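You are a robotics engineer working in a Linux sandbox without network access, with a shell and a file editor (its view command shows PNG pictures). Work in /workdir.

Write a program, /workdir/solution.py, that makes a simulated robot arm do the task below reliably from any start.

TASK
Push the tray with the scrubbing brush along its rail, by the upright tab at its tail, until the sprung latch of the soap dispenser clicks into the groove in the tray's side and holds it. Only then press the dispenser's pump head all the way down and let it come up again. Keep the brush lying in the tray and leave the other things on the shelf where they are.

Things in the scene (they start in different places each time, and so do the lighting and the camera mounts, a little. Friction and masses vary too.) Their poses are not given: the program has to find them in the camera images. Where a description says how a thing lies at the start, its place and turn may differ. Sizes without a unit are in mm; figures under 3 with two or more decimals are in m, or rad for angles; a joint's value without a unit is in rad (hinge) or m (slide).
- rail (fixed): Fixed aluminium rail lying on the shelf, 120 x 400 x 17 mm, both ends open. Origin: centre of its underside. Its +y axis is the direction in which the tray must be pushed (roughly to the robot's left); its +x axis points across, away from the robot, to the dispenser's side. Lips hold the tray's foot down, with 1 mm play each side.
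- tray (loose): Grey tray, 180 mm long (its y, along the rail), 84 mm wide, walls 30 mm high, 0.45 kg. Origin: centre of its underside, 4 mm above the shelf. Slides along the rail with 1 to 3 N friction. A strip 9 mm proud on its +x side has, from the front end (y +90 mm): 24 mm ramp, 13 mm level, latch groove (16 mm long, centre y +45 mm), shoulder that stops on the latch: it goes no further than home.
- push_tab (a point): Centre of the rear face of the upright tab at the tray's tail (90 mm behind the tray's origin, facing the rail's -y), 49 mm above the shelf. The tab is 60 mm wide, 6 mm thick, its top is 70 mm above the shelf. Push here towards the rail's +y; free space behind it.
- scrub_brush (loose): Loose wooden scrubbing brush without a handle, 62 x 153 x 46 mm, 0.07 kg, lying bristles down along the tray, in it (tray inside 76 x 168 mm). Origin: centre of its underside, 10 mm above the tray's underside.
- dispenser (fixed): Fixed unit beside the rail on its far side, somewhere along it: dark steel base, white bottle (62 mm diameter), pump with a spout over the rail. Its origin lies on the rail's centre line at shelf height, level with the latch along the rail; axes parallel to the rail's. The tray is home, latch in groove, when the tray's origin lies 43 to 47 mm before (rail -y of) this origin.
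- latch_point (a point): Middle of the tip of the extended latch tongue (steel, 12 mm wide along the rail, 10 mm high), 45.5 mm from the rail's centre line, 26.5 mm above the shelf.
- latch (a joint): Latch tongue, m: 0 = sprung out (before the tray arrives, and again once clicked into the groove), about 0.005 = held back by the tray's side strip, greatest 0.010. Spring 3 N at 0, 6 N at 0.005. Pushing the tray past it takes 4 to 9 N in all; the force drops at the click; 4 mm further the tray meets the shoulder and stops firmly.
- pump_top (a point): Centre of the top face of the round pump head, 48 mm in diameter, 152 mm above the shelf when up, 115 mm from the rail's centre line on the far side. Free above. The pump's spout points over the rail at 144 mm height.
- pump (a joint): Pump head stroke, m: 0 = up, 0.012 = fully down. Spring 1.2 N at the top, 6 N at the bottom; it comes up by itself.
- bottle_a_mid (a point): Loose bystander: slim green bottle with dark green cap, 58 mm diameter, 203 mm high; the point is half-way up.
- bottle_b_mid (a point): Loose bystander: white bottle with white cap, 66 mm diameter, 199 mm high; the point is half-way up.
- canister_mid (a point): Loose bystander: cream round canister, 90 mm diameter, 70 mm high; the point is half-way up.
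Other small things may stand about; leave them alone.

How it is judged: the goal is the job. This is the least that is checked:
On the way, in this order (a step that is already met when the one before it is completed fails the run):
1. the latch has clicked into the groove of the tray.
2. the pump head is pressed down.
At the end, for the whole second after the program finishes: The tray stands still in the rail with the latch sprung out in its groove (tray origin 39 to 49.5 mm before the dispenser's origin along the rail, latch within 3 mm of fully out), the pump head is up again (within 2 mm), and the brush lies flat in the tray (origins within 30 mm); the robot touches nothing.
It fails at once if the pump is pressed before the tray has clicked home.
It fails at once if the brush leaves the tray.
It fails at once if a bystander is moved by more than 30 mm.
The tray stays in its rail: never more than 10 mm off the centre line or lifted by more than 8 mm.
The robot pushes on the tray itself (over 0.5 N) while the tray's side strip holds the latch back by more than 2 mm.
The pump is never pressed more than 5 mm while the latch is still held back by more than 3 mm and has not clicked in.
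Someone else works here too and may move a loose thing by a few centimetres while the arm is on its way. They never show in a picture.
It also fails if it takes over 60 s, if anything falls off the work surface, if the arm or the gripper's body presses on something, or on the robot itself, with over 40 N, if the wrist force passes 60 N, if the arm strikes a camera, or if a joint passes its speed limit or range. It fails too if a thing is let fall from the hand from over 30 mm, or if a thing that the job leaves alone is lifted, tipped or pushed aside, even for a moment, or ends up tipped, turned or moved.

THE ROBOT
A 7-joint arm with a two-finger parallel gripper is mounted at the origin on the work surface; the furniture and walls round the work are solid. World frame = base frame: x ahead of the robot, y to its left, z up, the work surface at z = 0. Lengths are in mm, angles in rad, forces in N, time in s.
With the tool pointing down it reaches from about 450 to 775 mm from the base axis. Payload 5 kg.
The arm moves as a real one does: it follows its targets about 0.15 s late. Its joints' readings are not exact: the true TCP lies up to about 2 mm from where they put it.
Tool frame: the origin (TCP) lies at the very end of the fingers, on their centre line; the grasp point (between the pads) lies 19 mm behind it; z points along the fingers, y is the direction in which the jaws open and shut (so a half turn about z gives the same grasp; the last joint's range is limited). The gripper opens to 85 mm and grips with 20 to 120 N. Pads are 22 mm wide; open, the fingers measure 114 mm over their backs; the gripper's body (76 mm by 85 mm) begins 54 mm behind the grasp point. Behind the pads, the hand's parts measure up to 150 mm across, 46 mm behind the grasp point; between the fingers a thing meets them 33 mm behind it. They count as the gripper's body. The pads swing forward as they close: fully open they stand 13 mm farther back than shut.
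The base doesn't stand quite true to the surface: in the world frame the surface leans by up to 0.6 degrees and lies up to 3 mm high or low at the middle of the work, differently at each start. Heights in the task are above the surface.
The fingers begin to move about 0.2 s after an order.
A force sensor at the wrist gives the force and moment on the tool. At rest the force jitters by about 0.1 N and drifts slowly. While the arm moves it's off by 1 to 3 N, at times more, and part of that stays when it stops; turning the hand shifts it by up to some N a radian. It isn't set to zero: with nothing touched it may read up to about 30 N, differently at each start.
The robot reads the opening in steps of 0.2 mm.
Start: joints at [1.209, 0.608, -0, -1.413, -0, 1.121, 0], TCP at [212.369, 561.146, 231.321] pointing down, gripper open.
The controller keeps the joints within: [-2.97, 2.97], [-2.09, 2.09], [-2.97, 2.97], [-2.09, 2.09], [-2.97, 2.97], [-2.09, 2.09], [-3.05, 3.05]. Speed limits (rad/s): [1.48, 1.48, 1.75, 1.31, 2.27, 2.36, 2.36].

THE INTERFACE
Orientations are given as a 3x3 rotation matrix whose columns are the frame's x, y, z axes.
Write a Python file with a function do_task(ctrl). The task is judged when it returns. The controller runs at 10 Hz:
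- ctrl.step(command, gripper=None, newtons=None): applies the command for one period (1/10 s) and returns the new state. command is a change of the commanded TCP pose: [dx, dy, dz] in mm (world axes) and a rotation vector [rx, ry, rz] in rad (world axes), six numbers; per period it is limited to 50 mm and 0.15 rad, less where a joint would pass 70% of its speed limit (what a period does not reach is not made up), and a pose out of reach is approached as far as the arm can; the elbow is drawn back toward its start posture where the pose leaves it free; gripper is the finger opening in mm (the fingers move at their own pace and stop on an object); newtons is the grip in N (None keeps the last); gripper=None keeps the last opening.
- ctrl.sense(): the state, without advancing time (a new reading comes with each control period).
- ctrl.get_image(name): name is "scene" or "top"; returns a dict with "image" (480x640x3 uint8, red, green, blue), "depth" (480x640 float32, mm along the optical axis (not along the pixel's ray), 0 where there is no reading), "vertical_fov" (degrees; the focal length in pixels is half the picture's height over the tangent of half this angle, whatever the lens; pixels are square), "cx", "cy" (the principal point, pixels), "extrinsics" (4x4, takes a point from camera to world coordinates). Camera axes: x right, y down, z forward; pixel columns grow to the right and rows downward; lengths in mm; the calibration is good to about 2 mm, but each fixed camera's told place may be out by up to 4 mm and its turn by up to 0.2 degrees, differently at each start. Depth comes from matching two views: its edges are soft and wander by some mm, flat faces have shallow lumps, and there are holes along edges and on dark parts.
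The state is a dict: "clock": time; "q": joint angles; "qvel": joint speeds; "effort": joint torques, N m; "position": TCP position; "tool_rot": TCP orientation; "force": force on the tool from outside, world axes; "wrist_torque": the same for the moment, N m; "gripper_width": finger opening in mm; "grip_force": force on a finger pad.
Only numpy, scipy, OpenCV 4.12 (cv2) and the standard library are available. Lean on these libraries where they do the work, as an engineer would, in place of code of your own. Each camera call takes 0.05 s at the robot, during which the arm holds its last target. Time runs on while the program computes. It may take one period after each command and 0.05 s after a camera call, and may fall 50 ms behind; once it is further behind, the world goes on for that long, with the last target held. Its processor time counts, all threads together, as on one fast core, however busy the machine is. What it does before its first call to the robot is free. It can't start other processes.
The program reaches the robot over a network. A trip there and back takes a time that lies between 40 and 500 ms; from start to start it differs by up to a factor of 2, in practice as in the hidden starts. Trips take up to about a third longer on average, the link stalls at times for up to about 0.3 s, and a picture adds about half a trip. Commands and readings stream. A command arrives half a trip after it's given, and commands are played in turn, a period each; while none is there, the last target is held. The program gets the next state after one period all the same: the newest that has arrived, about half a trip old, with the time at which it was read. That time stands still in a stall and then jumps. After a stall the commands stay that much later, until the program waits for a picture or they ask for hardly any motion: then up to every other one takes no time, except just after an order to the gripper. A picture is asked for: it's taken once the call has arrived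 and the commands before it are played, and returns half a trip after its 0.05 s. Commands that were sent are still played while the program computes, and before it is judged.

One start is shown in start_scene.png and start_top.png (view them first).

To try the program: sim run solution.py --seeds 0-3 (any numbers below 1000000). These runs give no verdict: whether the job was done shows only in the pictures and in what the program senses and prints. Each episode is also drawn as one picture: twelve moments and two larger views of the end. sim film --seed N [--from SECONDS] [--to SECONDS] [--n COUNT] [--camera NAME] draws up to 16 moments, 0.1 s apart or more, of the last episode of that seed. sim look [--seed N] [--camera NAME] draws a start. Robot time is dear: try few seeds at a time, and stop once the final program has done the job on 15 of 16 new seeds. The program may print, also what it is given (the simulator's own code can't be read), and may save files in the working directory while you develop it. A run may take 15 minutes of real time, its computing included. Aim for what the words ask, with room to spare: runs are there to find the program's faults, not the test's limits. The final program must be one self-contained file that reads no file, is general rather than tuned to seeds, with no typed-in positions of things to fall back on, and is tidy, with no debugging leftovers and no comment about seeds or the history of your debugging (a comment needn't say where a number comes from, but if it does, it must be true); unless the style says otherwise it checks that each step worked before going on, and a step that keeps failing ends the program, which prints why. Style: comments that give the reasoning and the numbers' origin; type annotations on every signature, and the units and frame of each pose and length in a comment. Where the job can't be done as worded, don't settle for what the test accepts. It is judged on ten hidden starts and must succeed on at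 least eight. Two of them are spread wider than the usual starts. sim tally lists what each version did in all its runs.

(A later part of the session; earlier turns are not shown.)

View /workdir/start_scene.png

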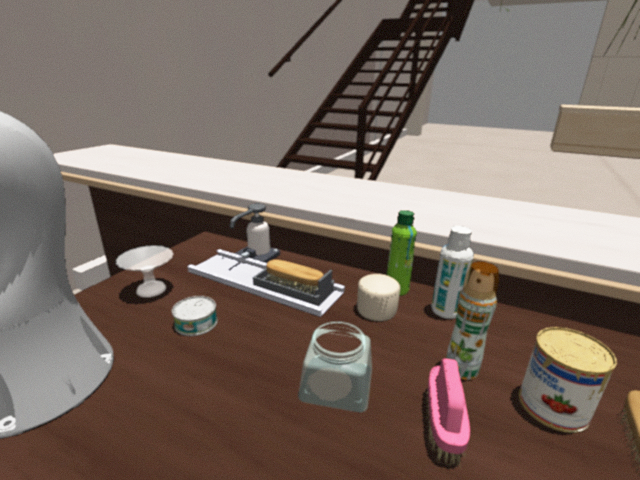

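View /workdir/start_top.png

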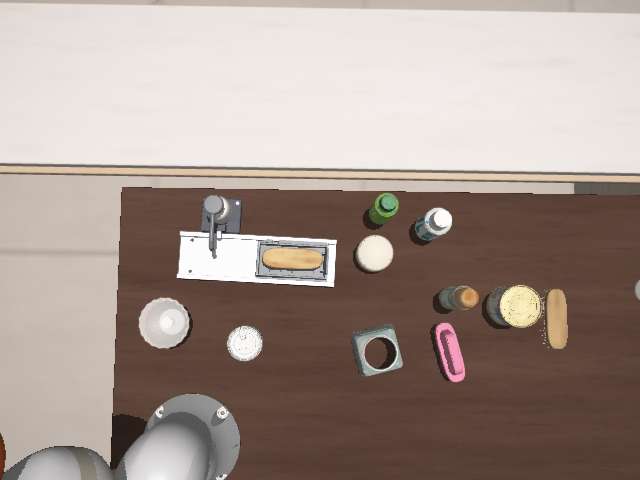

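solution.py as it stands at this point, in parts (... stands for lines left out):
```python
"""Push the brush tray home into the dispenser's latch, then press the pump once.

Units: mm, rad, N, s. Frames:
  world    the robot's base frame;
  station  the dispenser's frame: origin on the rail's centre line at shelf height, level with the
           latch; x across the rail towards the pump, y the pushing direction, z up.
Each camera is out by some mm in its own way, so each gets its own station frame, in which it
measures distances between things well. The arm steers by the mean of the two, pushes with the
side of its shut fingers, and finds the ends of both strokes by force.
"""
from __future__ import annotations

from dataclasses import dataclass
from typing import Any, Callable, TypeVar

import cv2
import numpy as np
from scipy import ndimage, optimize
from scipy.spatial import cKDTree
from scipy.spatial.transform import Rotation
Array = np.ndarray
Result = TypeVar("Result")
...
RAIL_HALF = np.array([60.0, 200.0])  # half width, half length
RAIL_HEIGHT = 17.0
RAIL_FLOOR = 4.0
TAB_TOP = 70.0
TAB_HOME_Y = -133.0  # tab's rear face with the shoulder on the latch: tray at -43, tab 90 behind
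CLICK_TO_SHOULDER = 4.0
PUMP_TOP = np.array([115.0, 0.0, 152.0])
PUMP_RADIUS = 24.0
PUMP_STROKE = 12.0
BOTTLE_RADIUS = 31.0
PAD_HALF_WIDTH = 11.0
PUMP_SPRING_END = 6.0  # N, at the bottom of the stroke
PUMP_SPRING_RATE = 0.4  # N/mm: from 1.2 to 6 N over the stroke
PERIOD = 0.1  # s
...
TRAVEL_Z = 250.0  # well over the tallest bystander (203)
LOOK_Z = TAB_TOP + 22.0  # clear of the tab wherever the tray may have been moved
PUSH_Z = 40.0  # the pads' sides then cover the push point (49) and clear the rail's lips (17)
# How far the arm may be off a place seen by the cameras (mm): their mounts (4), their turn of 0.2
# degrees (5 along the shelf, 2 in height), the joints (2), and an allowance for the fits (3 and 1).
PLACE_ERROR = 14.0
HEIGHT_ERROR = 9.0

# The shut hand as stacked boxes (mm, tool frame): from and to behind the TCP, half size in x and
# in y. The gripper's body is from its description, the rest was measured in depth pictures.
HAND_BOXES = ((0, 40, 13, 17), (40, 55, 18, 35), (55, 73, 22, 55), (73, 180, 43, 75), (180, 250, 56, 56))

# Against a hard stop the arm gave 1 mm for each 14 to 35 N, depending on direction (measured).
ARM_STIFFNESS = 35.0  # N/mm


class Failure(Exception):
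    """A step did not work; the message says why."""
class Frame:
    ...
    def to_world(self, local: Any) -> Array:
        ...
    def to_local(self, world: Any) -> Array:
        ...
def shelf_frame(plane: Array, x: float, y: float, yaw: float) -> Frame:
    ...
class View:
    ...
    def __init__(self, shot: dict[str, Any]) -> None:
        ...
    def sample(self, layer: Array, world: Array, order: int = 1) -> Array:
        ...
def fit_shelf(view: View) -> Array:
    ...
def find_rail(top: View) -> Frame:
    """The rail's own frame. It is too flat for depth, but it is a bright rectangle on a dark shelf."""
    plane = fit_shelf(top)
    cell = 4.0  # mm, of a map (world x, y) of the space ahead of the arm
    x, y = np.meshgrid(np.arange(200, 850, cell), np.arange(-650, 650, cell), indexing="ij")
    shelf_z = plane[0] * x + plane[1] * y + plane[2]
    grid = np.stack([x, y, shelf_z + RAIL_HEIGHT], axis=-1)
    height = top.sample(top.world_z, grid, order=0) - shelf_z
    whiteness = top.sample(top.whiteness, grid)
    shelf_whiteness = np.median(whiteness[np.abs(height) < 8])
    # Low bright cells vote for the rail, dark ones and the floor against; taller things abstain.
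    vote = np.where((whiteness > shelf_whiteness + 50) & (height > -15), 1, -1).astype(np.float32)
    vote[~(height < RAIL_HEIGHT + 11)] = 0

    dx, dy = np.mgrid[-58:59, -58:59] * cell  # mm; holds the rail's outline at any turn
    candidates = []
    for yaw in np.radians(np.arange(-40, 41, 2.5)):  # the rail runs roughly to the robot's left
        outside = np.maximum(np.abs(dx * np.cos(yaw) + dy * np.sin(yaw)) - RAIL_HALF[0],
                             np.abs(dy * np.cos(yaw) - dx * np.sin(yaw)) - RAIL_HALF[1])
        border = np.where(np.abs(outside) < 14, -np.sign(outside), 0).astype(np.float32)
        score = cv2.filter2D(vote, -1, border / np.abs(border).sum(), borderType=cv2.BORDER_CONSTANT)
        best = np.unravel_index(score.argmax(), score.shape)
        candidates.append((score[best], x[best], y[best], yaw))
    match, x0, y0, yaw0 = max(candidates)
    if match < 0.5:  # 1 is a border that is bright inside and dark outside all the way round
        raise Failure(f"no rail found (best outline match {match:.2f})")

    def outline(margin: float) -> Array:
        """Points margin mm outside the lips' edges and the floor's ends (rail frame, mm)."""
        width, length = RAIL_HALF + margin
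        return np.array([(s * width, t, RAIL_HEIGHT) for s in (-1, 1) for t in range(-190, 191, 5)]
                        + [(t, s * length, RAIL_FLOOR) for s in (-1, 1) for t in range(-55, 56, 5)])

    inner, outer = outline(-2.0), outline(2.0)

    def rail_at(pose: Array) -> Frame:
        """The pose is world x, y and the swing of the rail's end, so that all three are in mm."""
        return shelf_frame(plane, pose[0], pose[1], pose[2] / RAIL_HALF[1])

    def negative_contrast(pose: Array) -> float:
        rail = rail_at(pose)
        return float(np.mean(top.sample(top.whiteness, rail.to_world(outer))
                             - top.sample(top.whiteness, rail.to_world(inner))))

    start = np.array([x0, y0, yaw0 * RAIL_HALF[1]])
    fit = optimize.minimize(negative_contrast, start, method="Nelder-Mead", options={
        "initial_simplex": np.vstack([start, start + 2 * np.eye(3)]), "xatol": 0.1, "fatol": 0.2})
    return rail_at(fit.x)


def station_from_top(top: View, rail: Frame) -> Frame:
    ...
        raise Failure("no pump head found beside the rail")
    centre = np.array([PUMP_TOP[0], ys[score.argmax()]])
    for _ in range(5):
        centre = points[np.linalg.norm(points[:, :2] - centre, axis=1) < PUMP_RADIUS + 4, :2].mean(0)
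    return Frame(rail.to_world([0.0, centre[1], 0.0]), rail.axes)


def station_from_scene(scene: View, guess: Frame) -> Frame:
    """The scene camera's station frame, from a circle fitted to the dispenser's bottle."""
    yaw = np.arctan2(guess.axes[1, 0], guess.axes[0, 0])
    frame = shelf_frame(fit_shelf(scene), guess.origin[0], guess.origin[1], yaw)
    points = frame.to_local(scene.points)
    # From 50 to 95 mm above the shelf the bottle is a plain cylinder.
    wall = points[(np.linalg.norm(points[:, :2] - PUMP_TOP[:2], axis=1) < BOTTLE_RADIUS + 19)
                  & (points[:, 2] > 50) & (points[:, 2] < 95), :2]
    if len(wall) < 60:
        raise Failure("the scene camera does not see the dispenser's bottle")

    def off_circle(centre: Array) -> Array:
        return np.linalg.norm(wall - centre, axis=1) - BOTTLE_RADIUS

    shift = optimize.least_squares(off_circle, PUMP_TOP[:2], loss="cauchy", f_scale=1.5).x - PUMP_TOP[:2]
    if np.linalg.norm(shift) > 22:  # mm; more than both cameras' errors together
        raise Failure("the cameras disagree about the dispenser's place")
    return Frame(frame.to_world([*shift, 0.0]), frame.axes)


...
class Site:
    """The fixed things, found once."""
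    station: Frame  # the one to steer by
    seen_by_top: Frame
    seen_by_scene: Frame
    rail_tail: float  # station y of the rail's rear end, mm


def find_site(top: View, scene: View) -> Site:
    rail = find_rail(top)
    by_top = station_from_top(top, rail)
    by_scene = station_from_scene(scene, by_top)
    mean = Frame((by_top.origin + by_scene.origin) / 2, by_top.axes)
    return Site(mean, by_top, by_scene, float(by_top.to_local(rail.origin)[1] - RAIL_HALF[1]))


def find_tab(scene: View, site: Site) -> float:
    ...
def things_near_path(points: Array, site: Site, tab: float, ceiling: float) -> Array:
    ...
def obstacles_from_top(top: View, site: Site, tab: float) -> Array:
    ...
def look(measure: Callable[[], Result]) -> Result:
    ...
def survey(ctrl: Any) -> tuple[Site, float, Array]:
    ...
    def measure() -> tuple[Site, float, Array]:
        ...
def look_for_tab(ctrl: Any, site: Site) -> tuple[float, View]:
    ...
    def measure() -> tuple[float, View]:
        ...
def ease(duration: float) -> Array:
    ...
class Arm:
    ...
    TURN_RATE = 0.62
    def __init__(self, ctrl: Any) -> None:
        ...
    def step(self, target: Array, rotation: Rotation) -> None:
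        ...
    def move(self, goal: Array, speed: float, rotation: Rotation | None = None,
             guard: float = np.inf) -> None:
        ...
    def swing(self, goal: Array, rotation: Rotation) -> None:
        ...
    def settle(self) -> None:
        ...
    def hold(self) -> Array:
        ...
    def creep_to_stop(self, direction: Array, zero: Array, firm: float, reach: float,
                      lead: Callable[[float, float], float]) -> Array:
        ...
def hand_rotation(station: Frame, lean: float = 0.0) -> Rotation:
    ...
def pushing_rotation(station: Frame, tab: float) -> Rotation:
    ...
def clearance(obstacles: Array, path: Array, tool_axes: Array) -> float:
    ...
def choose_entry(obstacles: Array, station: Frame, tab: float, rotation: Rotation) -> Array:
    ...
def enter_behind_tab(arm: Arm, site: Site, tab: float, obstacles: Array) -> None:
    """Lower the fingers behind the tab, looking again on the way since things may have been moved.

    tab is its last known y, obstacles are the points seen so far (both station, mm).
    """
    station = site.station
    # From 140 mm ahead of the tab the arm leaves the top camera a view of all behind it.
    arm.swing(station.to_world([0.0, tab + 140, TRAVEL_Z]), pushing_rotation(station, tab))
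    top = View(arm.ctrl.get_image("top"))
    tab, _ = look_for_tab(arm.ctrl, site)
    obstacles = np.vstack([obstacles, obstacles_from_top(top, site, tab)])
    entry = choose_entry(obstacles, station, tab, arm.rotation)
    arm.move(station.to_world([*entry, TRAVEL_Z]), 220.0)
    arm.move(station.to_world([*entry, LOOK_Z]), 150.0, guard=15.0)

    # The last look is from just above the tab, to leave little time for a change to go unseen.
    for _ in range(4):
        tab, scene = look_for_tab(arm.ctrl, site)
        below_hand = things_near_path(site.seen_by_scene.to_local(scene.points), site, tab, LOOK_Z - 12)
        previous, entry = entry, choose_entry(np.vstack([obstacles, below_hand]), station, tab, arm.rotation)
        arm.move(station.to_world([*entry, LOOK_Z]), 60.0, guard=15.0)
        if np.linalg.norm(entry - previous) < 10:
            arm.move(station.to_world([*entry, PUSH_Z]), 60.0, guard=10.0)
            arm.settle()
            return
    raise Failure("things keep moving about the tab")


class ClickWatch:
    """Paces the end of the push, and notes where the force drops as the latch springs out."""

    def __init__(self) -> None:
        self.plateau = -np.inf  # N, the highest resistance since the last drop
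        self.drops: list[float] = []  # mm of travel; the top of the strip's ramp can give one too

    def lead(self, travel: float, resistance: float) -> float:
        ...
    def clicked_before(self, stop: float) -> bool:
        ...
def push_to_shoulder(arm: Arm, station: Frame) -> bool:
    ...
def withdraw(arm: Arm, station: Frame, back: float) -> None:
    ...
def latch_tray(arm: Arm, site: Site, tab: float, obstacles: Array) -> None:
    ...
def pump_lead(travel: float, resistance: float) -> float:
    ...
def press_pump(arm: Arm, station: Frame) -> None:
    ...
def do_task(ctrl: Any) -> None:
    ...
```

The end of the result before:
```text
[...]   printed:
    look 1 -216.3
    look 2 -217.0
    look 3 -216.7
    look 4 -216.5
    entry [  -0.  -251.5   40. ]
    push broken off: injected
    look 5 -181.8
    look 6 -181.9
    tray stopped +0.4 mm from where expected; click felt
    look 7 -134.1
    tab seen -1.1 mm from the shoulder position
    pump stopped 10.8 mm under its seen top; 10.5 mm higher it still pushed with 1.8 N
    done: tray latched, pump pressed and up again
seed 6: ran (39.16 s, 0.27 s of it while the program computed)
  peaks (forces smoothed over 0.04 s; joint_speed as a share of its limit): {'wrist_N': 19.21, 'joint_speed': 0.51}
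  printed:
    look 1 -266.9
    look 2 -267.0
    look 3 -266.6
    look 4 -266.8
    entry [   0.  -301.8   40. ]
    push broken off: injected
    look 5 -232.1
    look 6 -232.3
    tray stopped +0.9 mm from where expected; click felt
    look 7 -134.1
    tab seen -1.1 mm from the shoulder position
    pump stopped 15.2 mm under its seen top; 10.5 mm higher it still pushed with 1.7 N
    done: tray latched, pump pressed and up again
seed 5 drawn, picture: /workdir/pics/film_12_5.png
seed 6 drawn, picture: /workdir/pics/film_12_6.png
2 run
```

```bash
cd /workdir; sim run solution.py --seeds 100-107
```

```text
seed 100: ran (32.96 s, 0.62 s of it while the program computed)
  peaks (forces smoothed over 0.04 s; joint_speed as a share of its limit): {'wrist_N': 17.51, 'joint_speed': 0.49}
  printed:
    tray stopped +6.6 mm from where expected; click felt
    tab seen -0.2 mm from the shoulder position
    pump stopped 10.2 mm under its seen top; 10.5 mm higher it still pushed with 1.6 N
    done: tray latched, pump pressed and up again
seed 101: ran (31.24 s, 0.46 s of it while the program computed)
  peaks (forces smoothed over 0.04 s; joint_speed as a share of its limit): {'wrist_N': 18.28, 'joint_speed': 0.5}
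  printed:
    tray stopped -1.4 mm from where expected; click felt
    tab seen -0.4 mm from the shoulder position
    pump stopped 9.4 mm under its seen top; 10.5 mm higher it still pushed with 1.6 N
    done: tray latched, pump pressed and up again
seed 102: ran (31.99 s, 0.4 s of it while the program computed)
  peaks (forces smoothed over 0.04 s; joint_speed as a share of its limit): {'wrist_N': 19.54, 'joint_speed': 0.48}
  printed:
    tray stopped +0.9 mm from where expected; click felt
    tab seen -0.6 mm from the shoulder position
    pump stopped 17.4 mm under its seen top; 10.5 mm higher it still pushed with 1.5 N
    done: tray latched, pump pressed and up again
seed 103: ran (30.66 s, 0.33 s of it while the program computed)
  peaks (forces smoothed over 0.04 s; joint_speed as a share of its limit): {'wrist_N': 18.71, 'joint_speed': 0.5}
  printed:
    tray stopped -2.3 mm from where expected; click felt
    tab seen +0.7 mm from the shoulder position
    pump stopped 11.5 mm under its seen top; 10.5 mm higher it still pushed with 1.6 N
    done: tray latched, pump pressed and up again
seed 104: ran (30.73 s, 0.29 s of it while the program computed)
  peaks (forces smoothed over 0.04 s; joint_speed as a share of its limit): {'wrist_N': 19.19, 'joint_speed': 0.52}
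  printed:
    tray stopped +2.3 mm from where expected; click felt
    tab seen +1.5 mm from the shoulder position
    pump stopped 8.2 mm under its seen top; 10.5 mm higher it still pushed with 1.6 N
    done: tray latched, pump pressed and up again
seed 105: ran (30.82 s, 0.4 s of it while the program computed)
  peaks (forces smoothed over 0.04 s; joint_speed as a share of its limit): {'wrist_N': 18.94, 'joint_speed': 0.49}
  printed:
    tray stopped -5.8 mm from where expected; click felt
    tab seen -1.9 mm from the shoulder position
    pump stopped 12.3 mm under its seen top; 10.5 mm higher it still pushed with 1.5 N
    done: tray latched, pump pressed and up again
seed 106: ran (32.27 s, 0.22 s of it while the program computed)
  peaks (forces smoothed over 0.04 s; joint_speed as a share of its limit): {'wrist_N': 19.69, 'joint_speed': 0.49}
  printed:
    tray stopped +3.2 mm from where expected; click felt
    tab seen -1.4 mm from the shoulder position
    pump stopped 13.6 mm under its seen top; 10.5 mm higher it still pushed with 1.6 N
    done: tray latched, pump pressed and up again
seed 107: ran (31.64 s, 0.28 s of it while the program computed)
  peaks (forces smoothed over 0.04 s; joint_speed as a share of its limit): {'wrist_N': 19.86, 'joint_speed': 0.46}
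  printed:
    tray stopped +5.3 mm from where expected; click felt
    tab seen -0.4 mm from the shoulder position
    pump stopped 8.6 mm under its seen top; 10.5 mm higher it still pushed with 1.4 N
    done: tray latched, pump pressed and up again
seed 100 drawn, picture: /workdir/pics/film_20_100.png
seed 101 drawn, picture: /workdir/pics/film_20_101.png
seed 102 drawn, picture: /workdir/pics/film_20_102.png
seed 103 drawn, picture: /workdir/pics/film_20_103.png
seed 104 drawn, picture: /workdir/pics/film_20_104.png
seed 105 drawn, picture: /workdir/pics/film_20_105.png
seed 106 drawn, picture: /workdir/pics/film_20_106.png
seed 107 drawn, picture: /workdir/pics/film_20_107.png
8 run
```

```bash
cd /workdir; cat > he.py <<'E'
import pickle,glob
from solution import *
for k,err in zip(range(6),(1.2,2.9,1.3,1.9,3.9,-1.6)):
    D=pickle.load(open(f'logs/l{k}.pkl','rb')); im=D['im']
    s=find_site(View(im[0][2]),View(im[1][2])); n,i,d=[x for x in im if x[0]=='scene'][2]
    S=View(d); st=D['log'][i+1][1]
    tcp=s.station.to_local(st['position']); ax=s.station.axes.T@st['tool_rot']
    p=(s.seen_by_scene.to_local(S.points)-tcp)@ax
    out=[]
    for lo,hi,R in((135,165,37.5),(200,228,52.)):
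        w=p[(np.hypot(p[:,0],p[:,1])<R+18)&(-p[:,2]>lo)&(-p[:,2]<hi),:2]
        r=optimize.least_squares(lambda c:np.hypot(*(w-c[:2]).T)-c[2],[0,0,R],loss='cauchy',f_scale=1.).x
        q=optimize.least_squares(lambda c:np.hypot(*(w-c).T)-R,[0,0],loss='cauchy',f_scale=1.)
        out.append((len(w),r[2].round(1),(ax[:,:2]@q.x)[:2].round(1),np.median(abs(q.fun)).round(2)))
    tabend=find_tab(View([d for n,i,d in im if n=='scene'][-1]),s)
    print(k,'stop',err,'tab end %.1f'%(tabend+133),'expect y off ~%.1f'%(tabend+133-err+.8),out)
E
python3 he.py; python3 - <<'E'
import cv2,numpy as np
ims=[cv2.imread(f'/workdir/pics/film_20_{s}.png') for s in range(100,108)]
t=[np.hstack([cv2.resize(i[60:225,0:300],None,fx=1.6,fy=1.6),cv2.resize(i[510:675,900:1200],None,fx=1.6,fy=1.6)]) for i in ims]
cv2.imwrite('/workdir/o.png',np.vstack([np.hstack(t[j:j+2]) for j in range(0,8,2)]))
E
```

View /workdir/o.png

```text
0 stop 1.2 tab end 1.4 expect y off ~1.0 [(460, np.float64(38.7), array([ 0.8, -1.4]), np.float64(0.52)), (721, np.float64(52.2), array([ 1.9, -0.6]), np.float64(0.96))]
1 stop 2.9 tab end 1.0 expect y off ~-1.1 [(543, np.float64(36.5), array([ 0.5, -2. ]), np.float64(0.48)), (763, np.float64(51.7), array([ 0.7, -1.5]), np.float64(0.79))]
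2 stop 1.3 tab end -0.5 expect y off ~-1.0 [(404, np.float64(34.9), array([ 0.4, -2. ]), np.float64(0.77)), (695, np.float64(51.4), array([ 2.9, -1.1]), np.float64(1.36))]
3 stop 1.9 tab end -3.0 expect y off ~-4.1 [(389, np.float64(39.7), array([-0.4, -3.6]), np.float64(0.76)), (684, np.float64(49.4), array([ 1.4, -1.3]), np.float64(1.1))]
4 stop 3.9 tab end -1.8 expect y off ~-4.9 [(607, np.float64(39.1), array([-3.9, -2.5]), np.float64(0.57)), (843, np.float64(49.0), array([-1.2, -3.1]), np.float64(1.07))]
5 stop -1.6 tab end -1.2 expect y off ~1.2 [(383, np.float64(36.1), array([-0. ,  1.1]), np.float64(0.69)), (663, np.float64(50.7), array([2.1, 1.1]), np.float64(1.33))]
```

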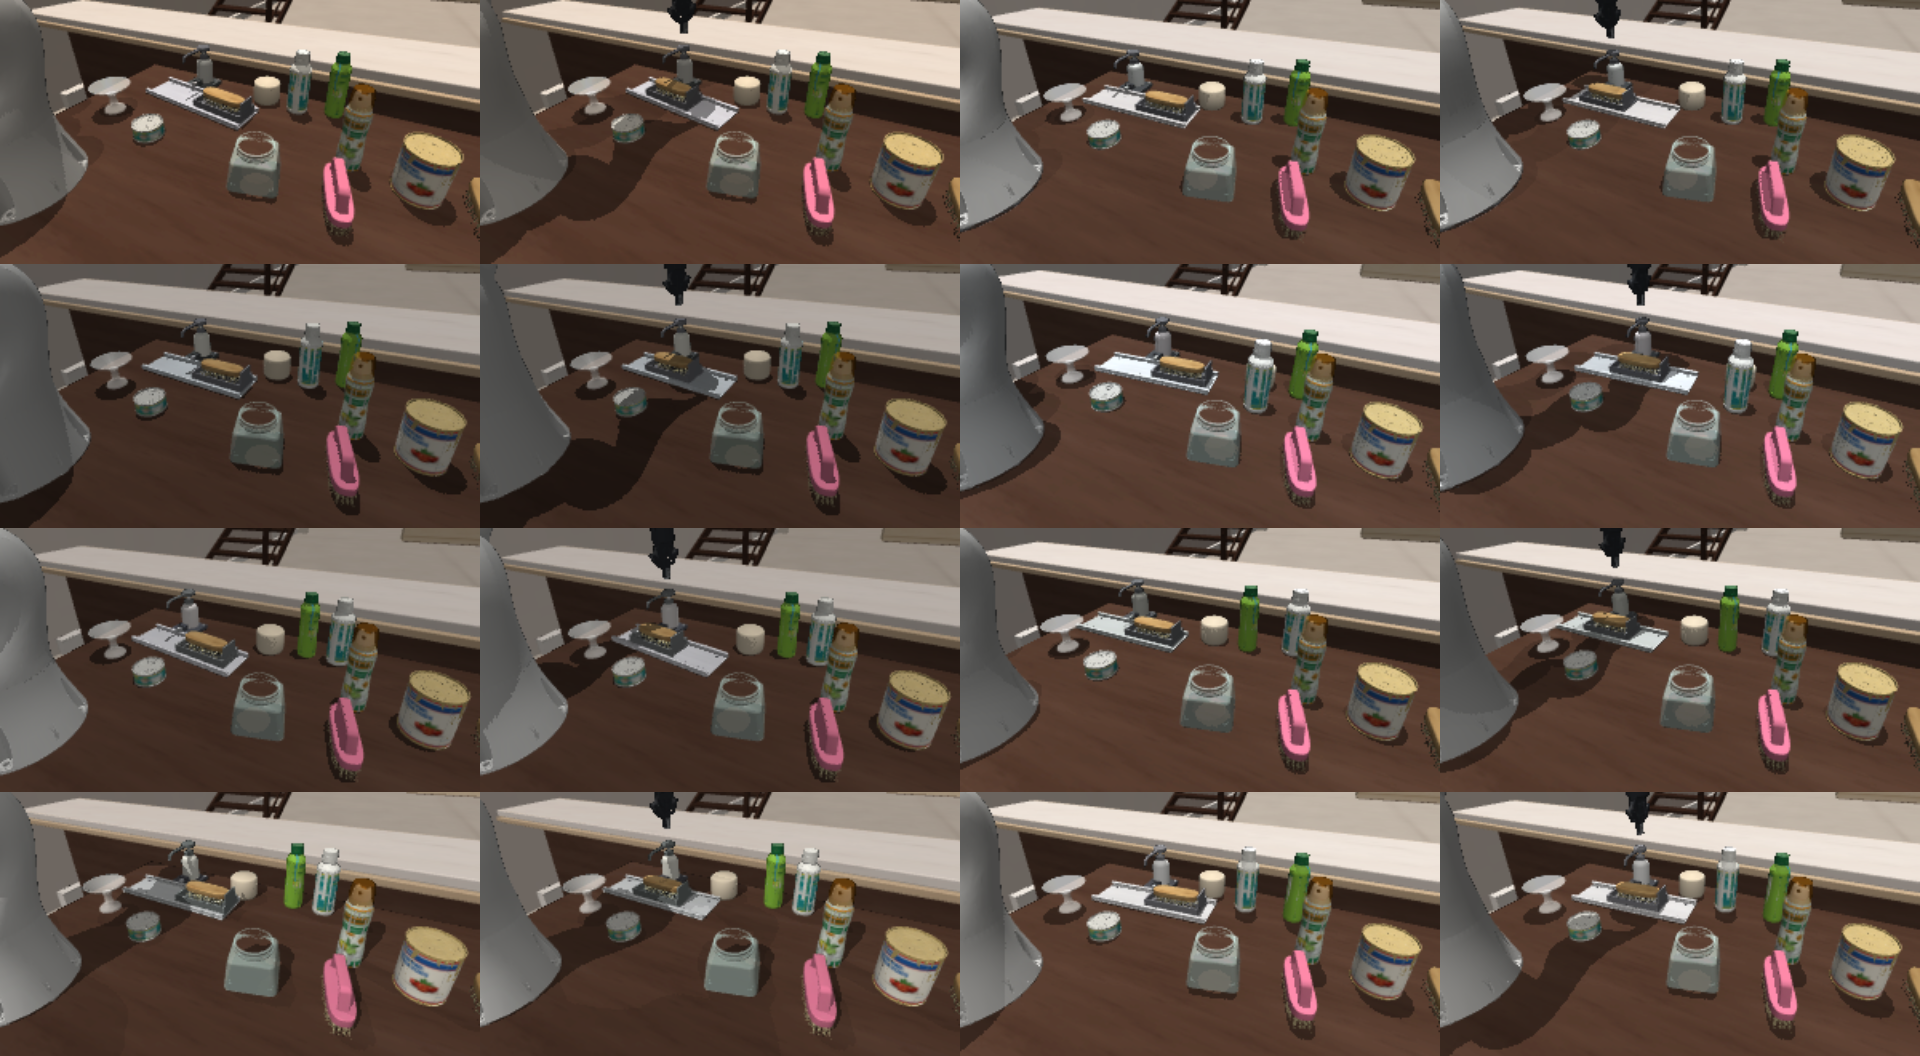

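```bash
cd /workdir; for s in 106 102 104 105; do sim look --seed $s --camera top; done; ls pics | grep -v film
```

```text
picture: /workdir/pics/look_1.png
picture: /workdir/pics/look_2.png
picture: /workdir/pics/look_3.png
picture: /workdir/pics/look_4.png
look_1.png
look_2.png
look_3.png
look_4.png
```

```bash
cd /workdir; python3 - <<'E'
import cv2,numpy as np
t=[]
for k in range(1,5):
    i=cv2.imread(f'pics/look_{k}.png'); print(i.shape)
    w=i.min(2); print('shelf',np.median(w[400:470,300:600]), np.percentile(w[240:275,190:210],[10,50,90]))
    sh=np.median(w[200:470,140:630])
    c=lambda a:cv2.resize(a[170:380,100:420],None,fx=2,fy=2)
    t.append(np.hstack([c(i),c(np.dstack([(w>sh+50)*np.uint8(255)]*3))]))
cv2.imwrite('o.png',np.vstack(t))
E
```

View /workdir/o.png

```text
(480, 640, 3)
shelf 53.0 [122. 165. 169.]
(480, 640, 3)
shelf 54.0 [242. 244. 245.]
(480, 640, 3)
shelf 53.0 [215. 244. 246.]
(480, 640, 3)
shelf 56.0 [247. 248. 248.]
```

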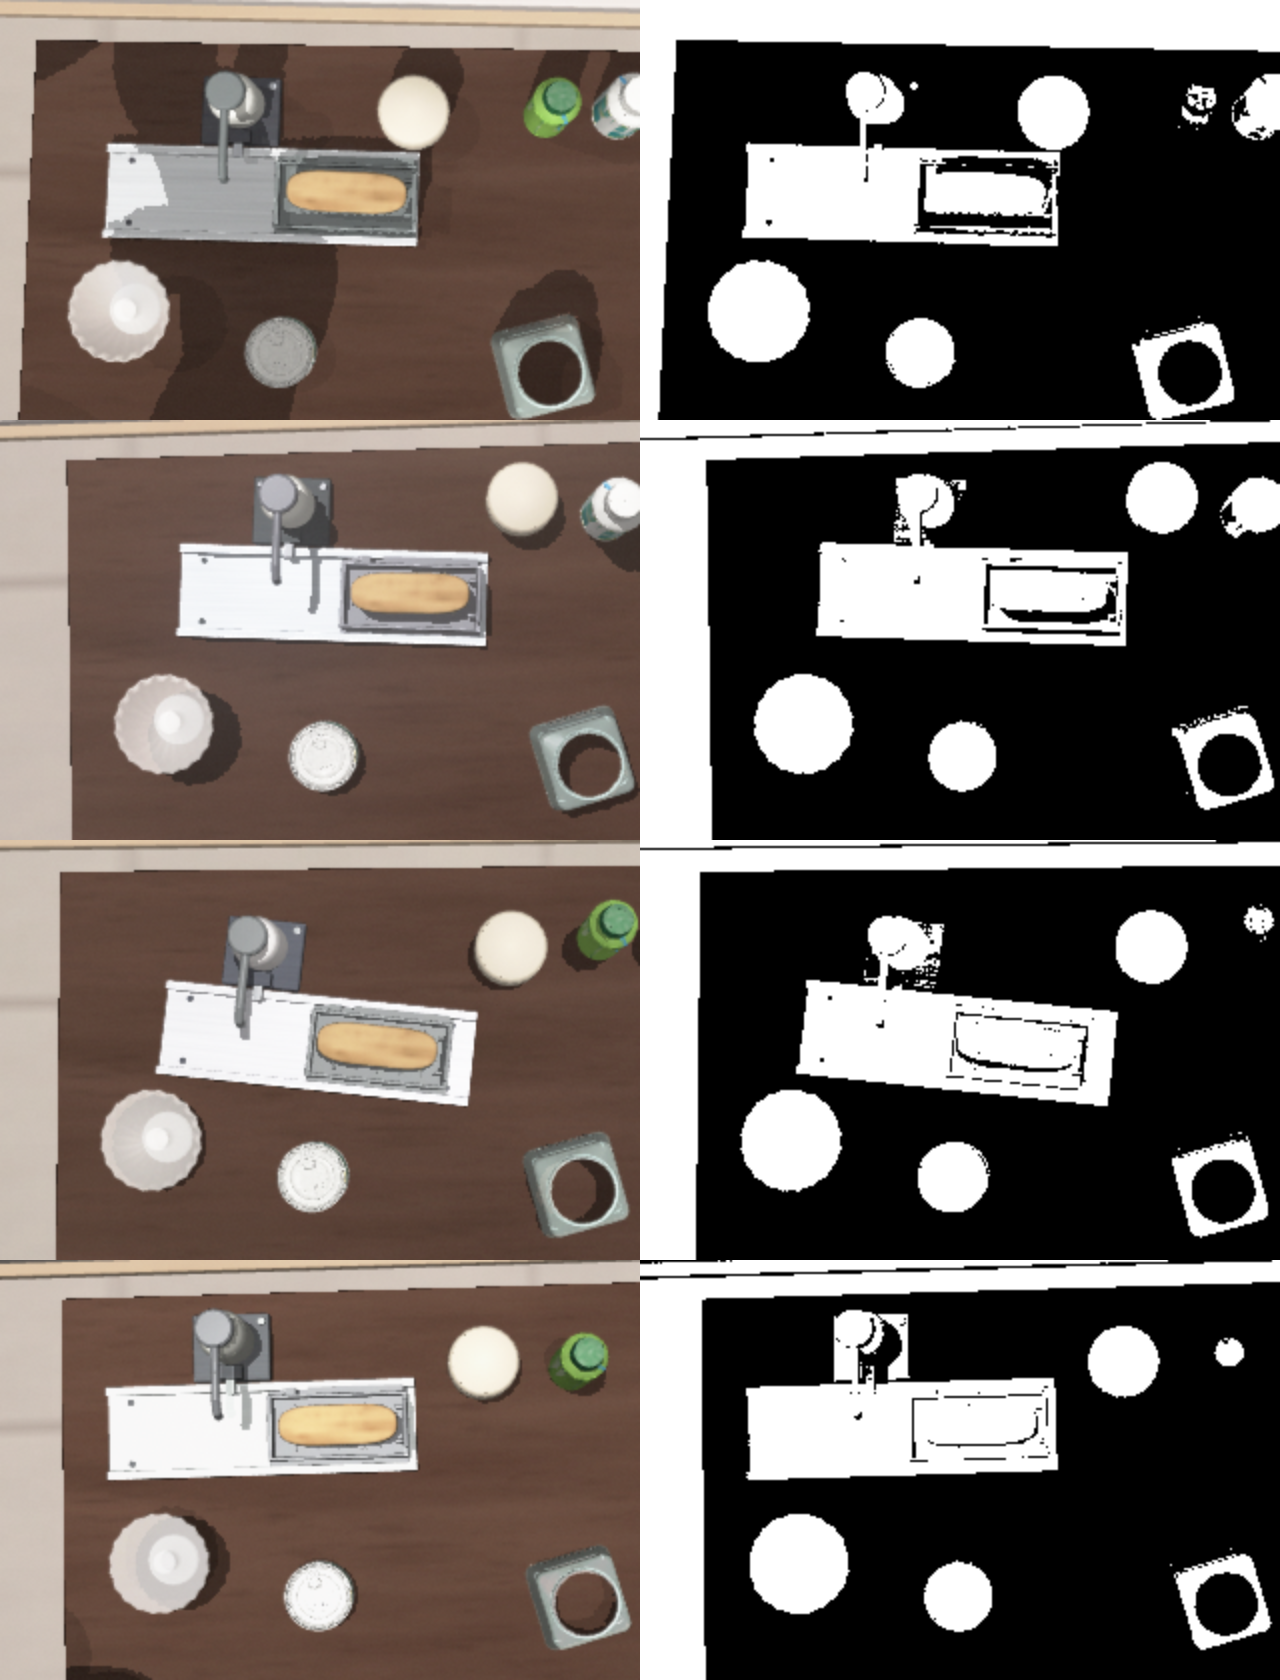

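```bash
cd /workdir; python3 - <<'E'
s=open('solution.py').read()
def rep(a,b,n=1):
    global s
    assert s.count(a)==n,a
    s=s.replace(a,b)
rep('''measures distances between things well. The arm steers by the mean of the two, pushes with the
side of its shut fingers, and finds the ends of both strokes by force.
''','''measures distances between things well. The arm steers by the mean of the two, corrected by a look
at its own hand. It pushes with the side of its shut fingers and finds the ends of both strokes by
force.
''')
rep("shelf_whiteness + 50)","shelf_whiteness + 35)")
rep('''    # Low bright cells vote for the rail, dark ones and the floor against; taller things abstain.
''','''    # Low bright cells vote for the rail, dark ones and the floor against; taller things abstain.
    # Even in shadow the rail was measured about 70 levels above the shelf; the limit is half that.
''')
rep('''HAND_BOXES = ((0, 40, 13, 17), (40, 55, 18, 35), (55, 73, 22, 55), (73, 180, 43, 75), (180, 250, 56, 56))
''','''HAND_BOXES = ((0, 40, 13, 17), (40, 55, 18, 35), (55, 73, 22, 55), (73, 110, 25, 66),
              (73, 180, 43, 43), (180, 250, 56, 56))
# The gripper's body ends in a plain round collar (mm, measured likewise).
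COLLAR_RADIUS = 37.5
COLLAR_SPAN = (135.0, 165.0)  # behind the TCP
''')
a=s.index("def station_from_scene"); b=s.index("def find_site")
s=s[:a]+'''def cylinder_offset(points: Array, radius: float, span: tuple[float, float]) -> Array | None:
    """x, y of a cylinder that stands near the z axis of the points' frame over a span of z (all mm).

    None if it is not seen, or is further off than both cameras' errors together (22 mm).
    """
    wall = points[(np.linalg.norm(points[:, :2], axis=1) < radius + 19)
                  & (points[:, 2] > span[0]) & (points[:, 2] < span[1]), :2]
    if len(wall) < 60:
        return None

    def off_circle(centre: Array) -> Array:
        return np.linalg.norm(wall - centre, axis=1) - radius

    centre = optimize.least_squares(off_circle, np.zeros(2), loss="cauchy", f_scale=1.5).x
    return centre if np.linalg.norm(centre) < 22 else None


def station_from_scene(scene: View, guess: Frame) -> Frame:
    """The scene camera's station frame, from the dispenser's bottle."""
    yaw = np.arctan2(guess.axes[1, 0], guess.axes[0, 0])
    frame = shelf_frame(fit_shelf(scene), guess.origin[0], guess.origin[1], yaw)
    # From 50 to 95 mm above the shelf the bottle is a plain cylinder.
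    shift = cylinder_offset(frame.to_local(scene.points) - [*PUMP_TOP[:2], 0.0], BOTTLE_RADIUS, (50.0, 95.0))
    if shift is None:
        raise Failure("the scene camera does not see the dispenser's bottle under the pump head")
    return Frame(frame.to_world([*shift, 0.0]), frame.axes)


@dataclass
class Site:
    """The fixed things, found once."""
    station: Frame  # the one to steer by
    seen_by_top: Frame
    seen_by_scene: Frame
    rail_tail: float  # station y of the rail's rear end, mm

    def align_to_hand(self, scene: View, tcp: Array, rotation: Rotation) -> None:
        """Shift the steering frame so that the hand, at tcp (world, mm), is where the picture shows it.

        Hand and things are seen by the same camera, so its errors and the joints' drop out.
        """
        # The tool's axes in the station frame, turned over so that z runs from the TCP up the hand.
        axes = self.station.axes.T @ rotation.as_matrix() * [1.0, -1.0, -1.0]
        hand = Frame(self.station.to_local(tcp), axes)
        offset = cylinder_offset(hand.to_local(self.seen_by_scene.to_local(scene.points)),
                                 COLLAR_RADIUS, COLLAR_SPAN)
        if offset is None:
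            print("hand not seen; steering by the cameras' own calibration")
            return
        x, y, _ = axes @ [*offset, 0.0]  # station, mm
        self.station = Frame(self.station.to_world([-x, -y, 0.0]), self.station.axes)


'''+s[b:]
a=s.index("    station = site.station\n    # From 140"); b=s.index("class ClickWatch")
s=s[:a]+'''    # From 140 mm ahead of the tab the arm leaves the top camera a view of all behind it.
    arm.swing(site.station.to_world([0.0, tab + 140, TRAVEL_Z]), pushing_rotation(site.station, tab))
    top = View(arm.ctrl.get_image("top"))
    tab, _ = look_for_tab(arm.ctrl, site)
    obstacles = np.vstack([obstacles, obstacles_from_top(top, site, tab)])
    entry = choose_entry(obstacles, site.station, tab, arm.rotation)
    arm.move(site.station.to_world([*entry, TRAVEL_Z]), 220.0)
    arm.move(site.station.to_world([*entry, LOOK_Z]), 150.0, guard=15.0)

    # The last look is from just above the tab, to leave little time for a change to go unseen.
    for _ in range(4):
        arm.settle()
        tab, scene = look_for_tab(arm.ctrl, site)
        site.align_to_hand(scene, arm.target, arm.rotation)
        below_hand = things_near_path(site.seen_by_scene.to_local(scene.points), site, tab, LOOK_Z - 12)
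        previous = entry
        entry = choose_entry(np.vstack([obstacles, below_hand]), site.station, tab, arm.rotation)
        arm.move(site.station.to_world([*entry, LOOK_Z]), 60.0, guard=15.0)
        if np.linalg.norm(entry - previous) < 10:
            arm.move(site.station.to_world([*entry, PUSH_Z]), 60.0, guard=10.0)
            arm.settle()
            return
    raise Failure("things keep moving about the tab")


'''+s[b:]
open('solution.py','w').write(s)
E
python3 - <<'E'
import pickle
from solution import *
for k in range(6):
    D=pickle.load(open(f'logs/l{k}.pkl','rb')); im=D['im']
    s=find_site(View(im[0][2]),View(im[1][2])); n,i,d=[x for x in im if x[0]=='scene'][2]
    st=D['log'][i+1][1]; old=s.station; s.align_to_hand(View(d),st['position'],Rotation.from_matrix(st['tool_rot']))
    a=old.to_local(s.station.origin); old=s.station; s.align_to_hand(View(d),st['position'],Rotation.from_matrix(st['tool_rot']))
    print(k,a.round(1),old.to_local(s.station.origin).round(1))
E
awk 'length>110' solution.py; sed -n '/^# ---.*the job/,$p' solution.py
```

```text
0 [-0.8  1.4 -0. ] [-0. -0. -0.]
1 [-0.5  2.  -0. ] [-0.  0.  0.]
2 [-0.5  2.   0. ] [ 0. -0.  0.]
3 [ 0.5  3.5 -0. ] [ 0. -0. -0.]
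4 [3.9 2.4 0. ] [ 0. -0.  0.]
5 [ 0.  -1.1 -0. ] [-0.  0. -0.]
                      Rotation.from_rotvec(share * sweep) * Rotation.from_rotvec(share * wrist) * start_rotation)
# -------------------------------------------------------------------------------------- the job

def hand_rotation(station: Frame, lean: float = 0.0) -> Rotation:
    """Fingers down, jaws across the rail; lean (rad) tips the wrist away from the robot's base.

    Of the two turns that do this, the one with the tool's x to station -y keeps the last joint
    well inside its range. The lean is about the pushing direction, so the pads stay flat on the tab.
    """
    upright = Rotation.from_matrix([[0.0, -1.0, 0.0], [-1.0, 0.0, 0.0], [0.0, 0.0, -1.0]])
    return Rotation.from_matrix(station.axes) * Rotation.from_rotvec([0.0, lean, 0.0]) * upright


def pushing_rotation(station: Frame, tab: float) -> Rotation:
    """Hand rotation for a push from station y = tab (mm).

    It leans just enough to keep the wrist, 300 mm behind the TCP, at the arm's inner reach of 450 mm.
    """
    path = station.to_world([[0.0, y, PUSH_Z] for y in np.linspace(tab - 40, TAB_HOME_Y, 8)])
    lacking = 450.0 - np.linalg.norm(path[:, :2], axis=1).min()  # mm
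    return hand_rotation(station, float(np.arcsin(np.clip(lacking / 300.0, 0.0, 0.35))))


def clearance(obstacles: Array, path: Array, tool_axes: Array) -> float:
    """Least distance (mm) from the obstacles to the hand along a TCP path; all in the station frame."""
    local = (obstacles[None] - path[:, None]) @ tool_axes
    least = np.inf
    for first, last, half_x, half_y in HAND_BOXES:
        outside = np.abs(local + [0, 0, (first + last) / 2]) - [half_x, half_y, (last - first) / 2]
        least = np.linalg.norm(np.maximum(outside, 0), axis=-1).min(initial=least)
    return float(least)


def choose_entry(obstacles: Array, station: Frame, tab: float, rotation: Rotation) -> Array:
    """Station x, y (mm) at which to lower the TCP, sharing the room between the tab and other things."""
    tool_axes = station.axes.T @ rotation.as_matrix()
    options = []
    for x in (0.0, -6.0, 6.0, -12.0, 12.0):  # the shut fingers stay on the 60 mm wide tab
        for gap in (8.0, 11.0, 14.0, 18.0, 24.0):  # mm, from the pads to the tab
            y = tab - PAD_HALF_WIDTH - gap
            path = np.array([[x, y, z] for z in np.linspace(PUSH_Z, TRAVEL_Z, 5)]
                            + [[x, s, PUSH_Z] for s in np.linspace(y, TAB_HOME_Y - PAD_HALF_WIDTH, 7)[1:]])
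            room = min(gap, clearance(obstacles, path, tool_axes))
            options.append((room - 0.2 * abs(x), room, x, y))  # go off centre only if it pays
    _, room, x, y = max(options)
    if room < 3:
        raise Failure("there is no room for the hand behind the tab")
    return np.array([x, y])


def enter_behind_tab(arm: Arm, site: Site, tab: float, obstacles: Array) -> None:
    """Lower the fingers behind the tab, looking again on the way since things may have been moved.

    tab is its last known y, obstacles are the points seen so far (both station, mm).
    """
    # From 140 mm ahead of the tab the arm leaves the top camera a view of all behind it.
    arm.swing(site.station.to_world([0.0, tab + 140, TRAVEL_Z]), pushing_rotation(site.station, tab))
    top = View(arm.ctrl.get_image("top"))
    tab, _ = look_for_tab(arm.ctrl, site)
    obstacles = np.vstack([obstacles, obstacles_from_top(top, site, tab)])
    entry = choose_entry(obstacles, site.station, tab, arm.rotation)
    arm.move(site.station.to_world([*entry, TRAVEL_Z]), 220.0)
    arm.move(site.station.to_world([*entry, LOOK_Z]), 150.0, guard=15.0)

    # The last look is from just above the tab, to leave little time for a change to go unseen.
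    for _ in range(4):
        arm.settle()
        tab, scene = look_for_tab(arm.ctrl, site)
        site.align_to_hand(scene, arm.target, arm.rotation)
        below_hand = things_near_path(site.seen_by_scene.to_local(scene.points), site, tab, LOOK_Z - 12)
        previous = entry
        entry = choose_entry(np.vstack([obstacles, below_hand]), site.station, tab, arm.rotation)
        arm.move(site.station.to_world([*entry, LOOK_Z]), 60.0, guard=15.0)
        if np.linalg.norm(entry - previous) < 10:
            arm.move(site.station.to_world([*entry, PUSH_Z]), 60.0, guard=10.0)
            arm.settle()
            return
    raise Failure("things keep moving about the tab")


class ClickWatch:
    """Paces the end of the push, and notes where the force drops as the latch springs out."""

    def __init__(self) -> None:
        self.plateau = -np.inf  # N, the highest resistance since the last drop
        self.drops: list[float] = []  # mm of travel; the top of the strip's ramp can give one too

    def lead(self, travel: float, resistance: float) -> float:
        """Allowed lead (mm): short while the shoulder is about to come."""
        if resistance < self.plateau - 1.0:  # the click was measured at over 2 N, the jitter is 0.1 N
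            self.drops.append(travel)
            self.plateau = resistance
        self.plateau = max(self.plateau, resistance)
        return 0.9 if self.drops and travel < self.drops[-1] + CLICK_TO_SHOULDER + 3 else 1.8

    def clicked_before(self, stop: float) -> bool:
        """Whether a drop came the groove's play, and the fingers' give, before stop (mm of travel)."""
        return any(CLICK_TO_SHOULDER - 2 < stop - drop < CLICK_TO_SHOULDER + 3 for drop in self.drops)


def push_to_shoulder(arm: Arm, station: Frame) -> bool:
    """Push the tray until it stops firmly; returns whether the click was felt just before that."""
    along = station.axes[:, 1]
    zero = arm.hold()
    home = TAB_HOME_Y - PAD_HALF_WIDTH  # station y of the TCP, mm
    slow_from = home - PLACE_ERROR
    x, y, _ = station.to_local(arm.target)
    if y < slow_from:
        arm.move(station.to_world([x, slow_from, PUSH_Z]), 35.0, guard=20.0)
    start, watch = arm.target, ClickWatch()
    reach = home + PLACE_ERROR + 2 - station.to_local(start)[1]  # mm; the fingers give a little
    # Passing the latch takes 9 N at most, so 12 N can only be the shoulder.
    stop = arm.creep_to_stop(along, zero, 12.0, reach, watch.lead)
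    clicked = watch.clicked_before(float((stop - start) @ along))
    print(f"tray stopped {station.to_local(stop)[1] - home:+.1f} mm from where expected; "
          f"click {'felt' if clicked else 'not felt'}")
    return clicked


def withdraw(arm: Arm, station: Frame, back: float) -> None:
    """Go back mm along the rail from whatever the fingers touch, and rise to the travel height."""
    x, y, z = station.to_local(arm.state["position"])  # station, mm
    arm.move(station.to_world([x, y - back, z + 2]), 30.0)
    arm.move(station.to_world([x, y - back, TRAVEL_Z]), 200.0)


def latch_tray(arm: Arm, site: Site, tab: float, obstacles: Array) -> None:
    """Push the tray home and confirm it; tab (its y) and obstacles are as last seen (station, mm)."""
    for _ in range(2):
        try:
            enter_behind_tab(arm, site, tab, obstacles)
            clicked = push_to_shoulder(arm, site.station)
        except Failure as why:
            print(f"push broken off: {why}")
            withdraw(arm, site.station, 2.0)  # something may stand close behind
            continue
        withdraw(arm, site.station, 10.0)
        tab, _ = look_for_tab(arm.ctrl, site)
        print(f"tab seen {tab - TAB_HOME_Y:+.1f} mm from the shoulder position")
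        # A click followed by the stop is strong evidence, and the picture need only agree roughly.
        # Without it, the picture must put the tray beyond the place of the click.
        if abs(tab - TAB_HOME_Y) < (8.0 if clicked else CLICK_TO_SHOULDER - 0.5):
            return
    raise Failure("the tray did not latch, so the pump was left alone")


def pump_lead(travel: float, resistance: float) -> float:
    """Allowed lead (mm): the spring force tells how much of the stroke is left, less 1 N of doubt."""
    left = (PUMP_SPRING_END - 1.0 - resistance) / PUMP_SPRING_RATE
    return float(np.clip(0.8 * left, 0.5, 5.0))


def press_pump(arm: Arm, station: Frame) -> None:
    """Press the head onto its end stop with the fingertips, and check that it follows them back up."""
    up = station.axes[:, 2]
    above = station.to_world(PUMP_TOP + [0.0, 0.0, HEIGHT_ERROR])  # world, mm
    arm.move(station.to_world([*PUMP_TOP[:2], TRAVEL_Z]), 200.0, hand_rotation(station))
    try:
        arm.move(above, 90.0, guard=15.0)
        arm.settle()
        # The spring gives 6 N at most, so 10 N can only be the end stop.
        bottom = arm.creep_to_stop(-up, arm.hold(), 10.0, 2 * HEIGHT_ERROR + PUMP_STROKE, pump_lead)
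        arm.move(bottom + (PUMP_STROKE - 1.5) * up, 20.0)
        arm.settle()
        touching = arm.hold()
        arm.move(bottom + (PUMP_STROKE + 6) * up, 20.0)
        arm.settle()
        spring = float((touching - arm.hold()) @ up)  # N
    finally:
        arm.move(above + 40 * up, 80.0)
    print(f"pump stopped {PUMP_TOP[2] - station.to_local(bottom)[2]:.1f} mm under its seen top; "
          f"{PUMP_STROKE - 1.5} mm higher it still pushed with {spring:.1f} N")
    # The spring gives 1.8 N there; feeling it proves both the stroke's length and the return.
    if spring < 0.8:
        raise Failure("the pump head did not come back up a full stroke")


def do_task(ctrl: Any) -> None:
    try:
        site, tab, obstacles = survey(ctrl)
        arm = Arm(ctrl)
        latch_tray(arm, site, tab, obstacles)
        press_pump(arm, site.station)
        arm.settle()
    except Failure as why:
        print(f"stopped: {why}")
    else:
        print("done: tray latched, pump pressed and up again")
```

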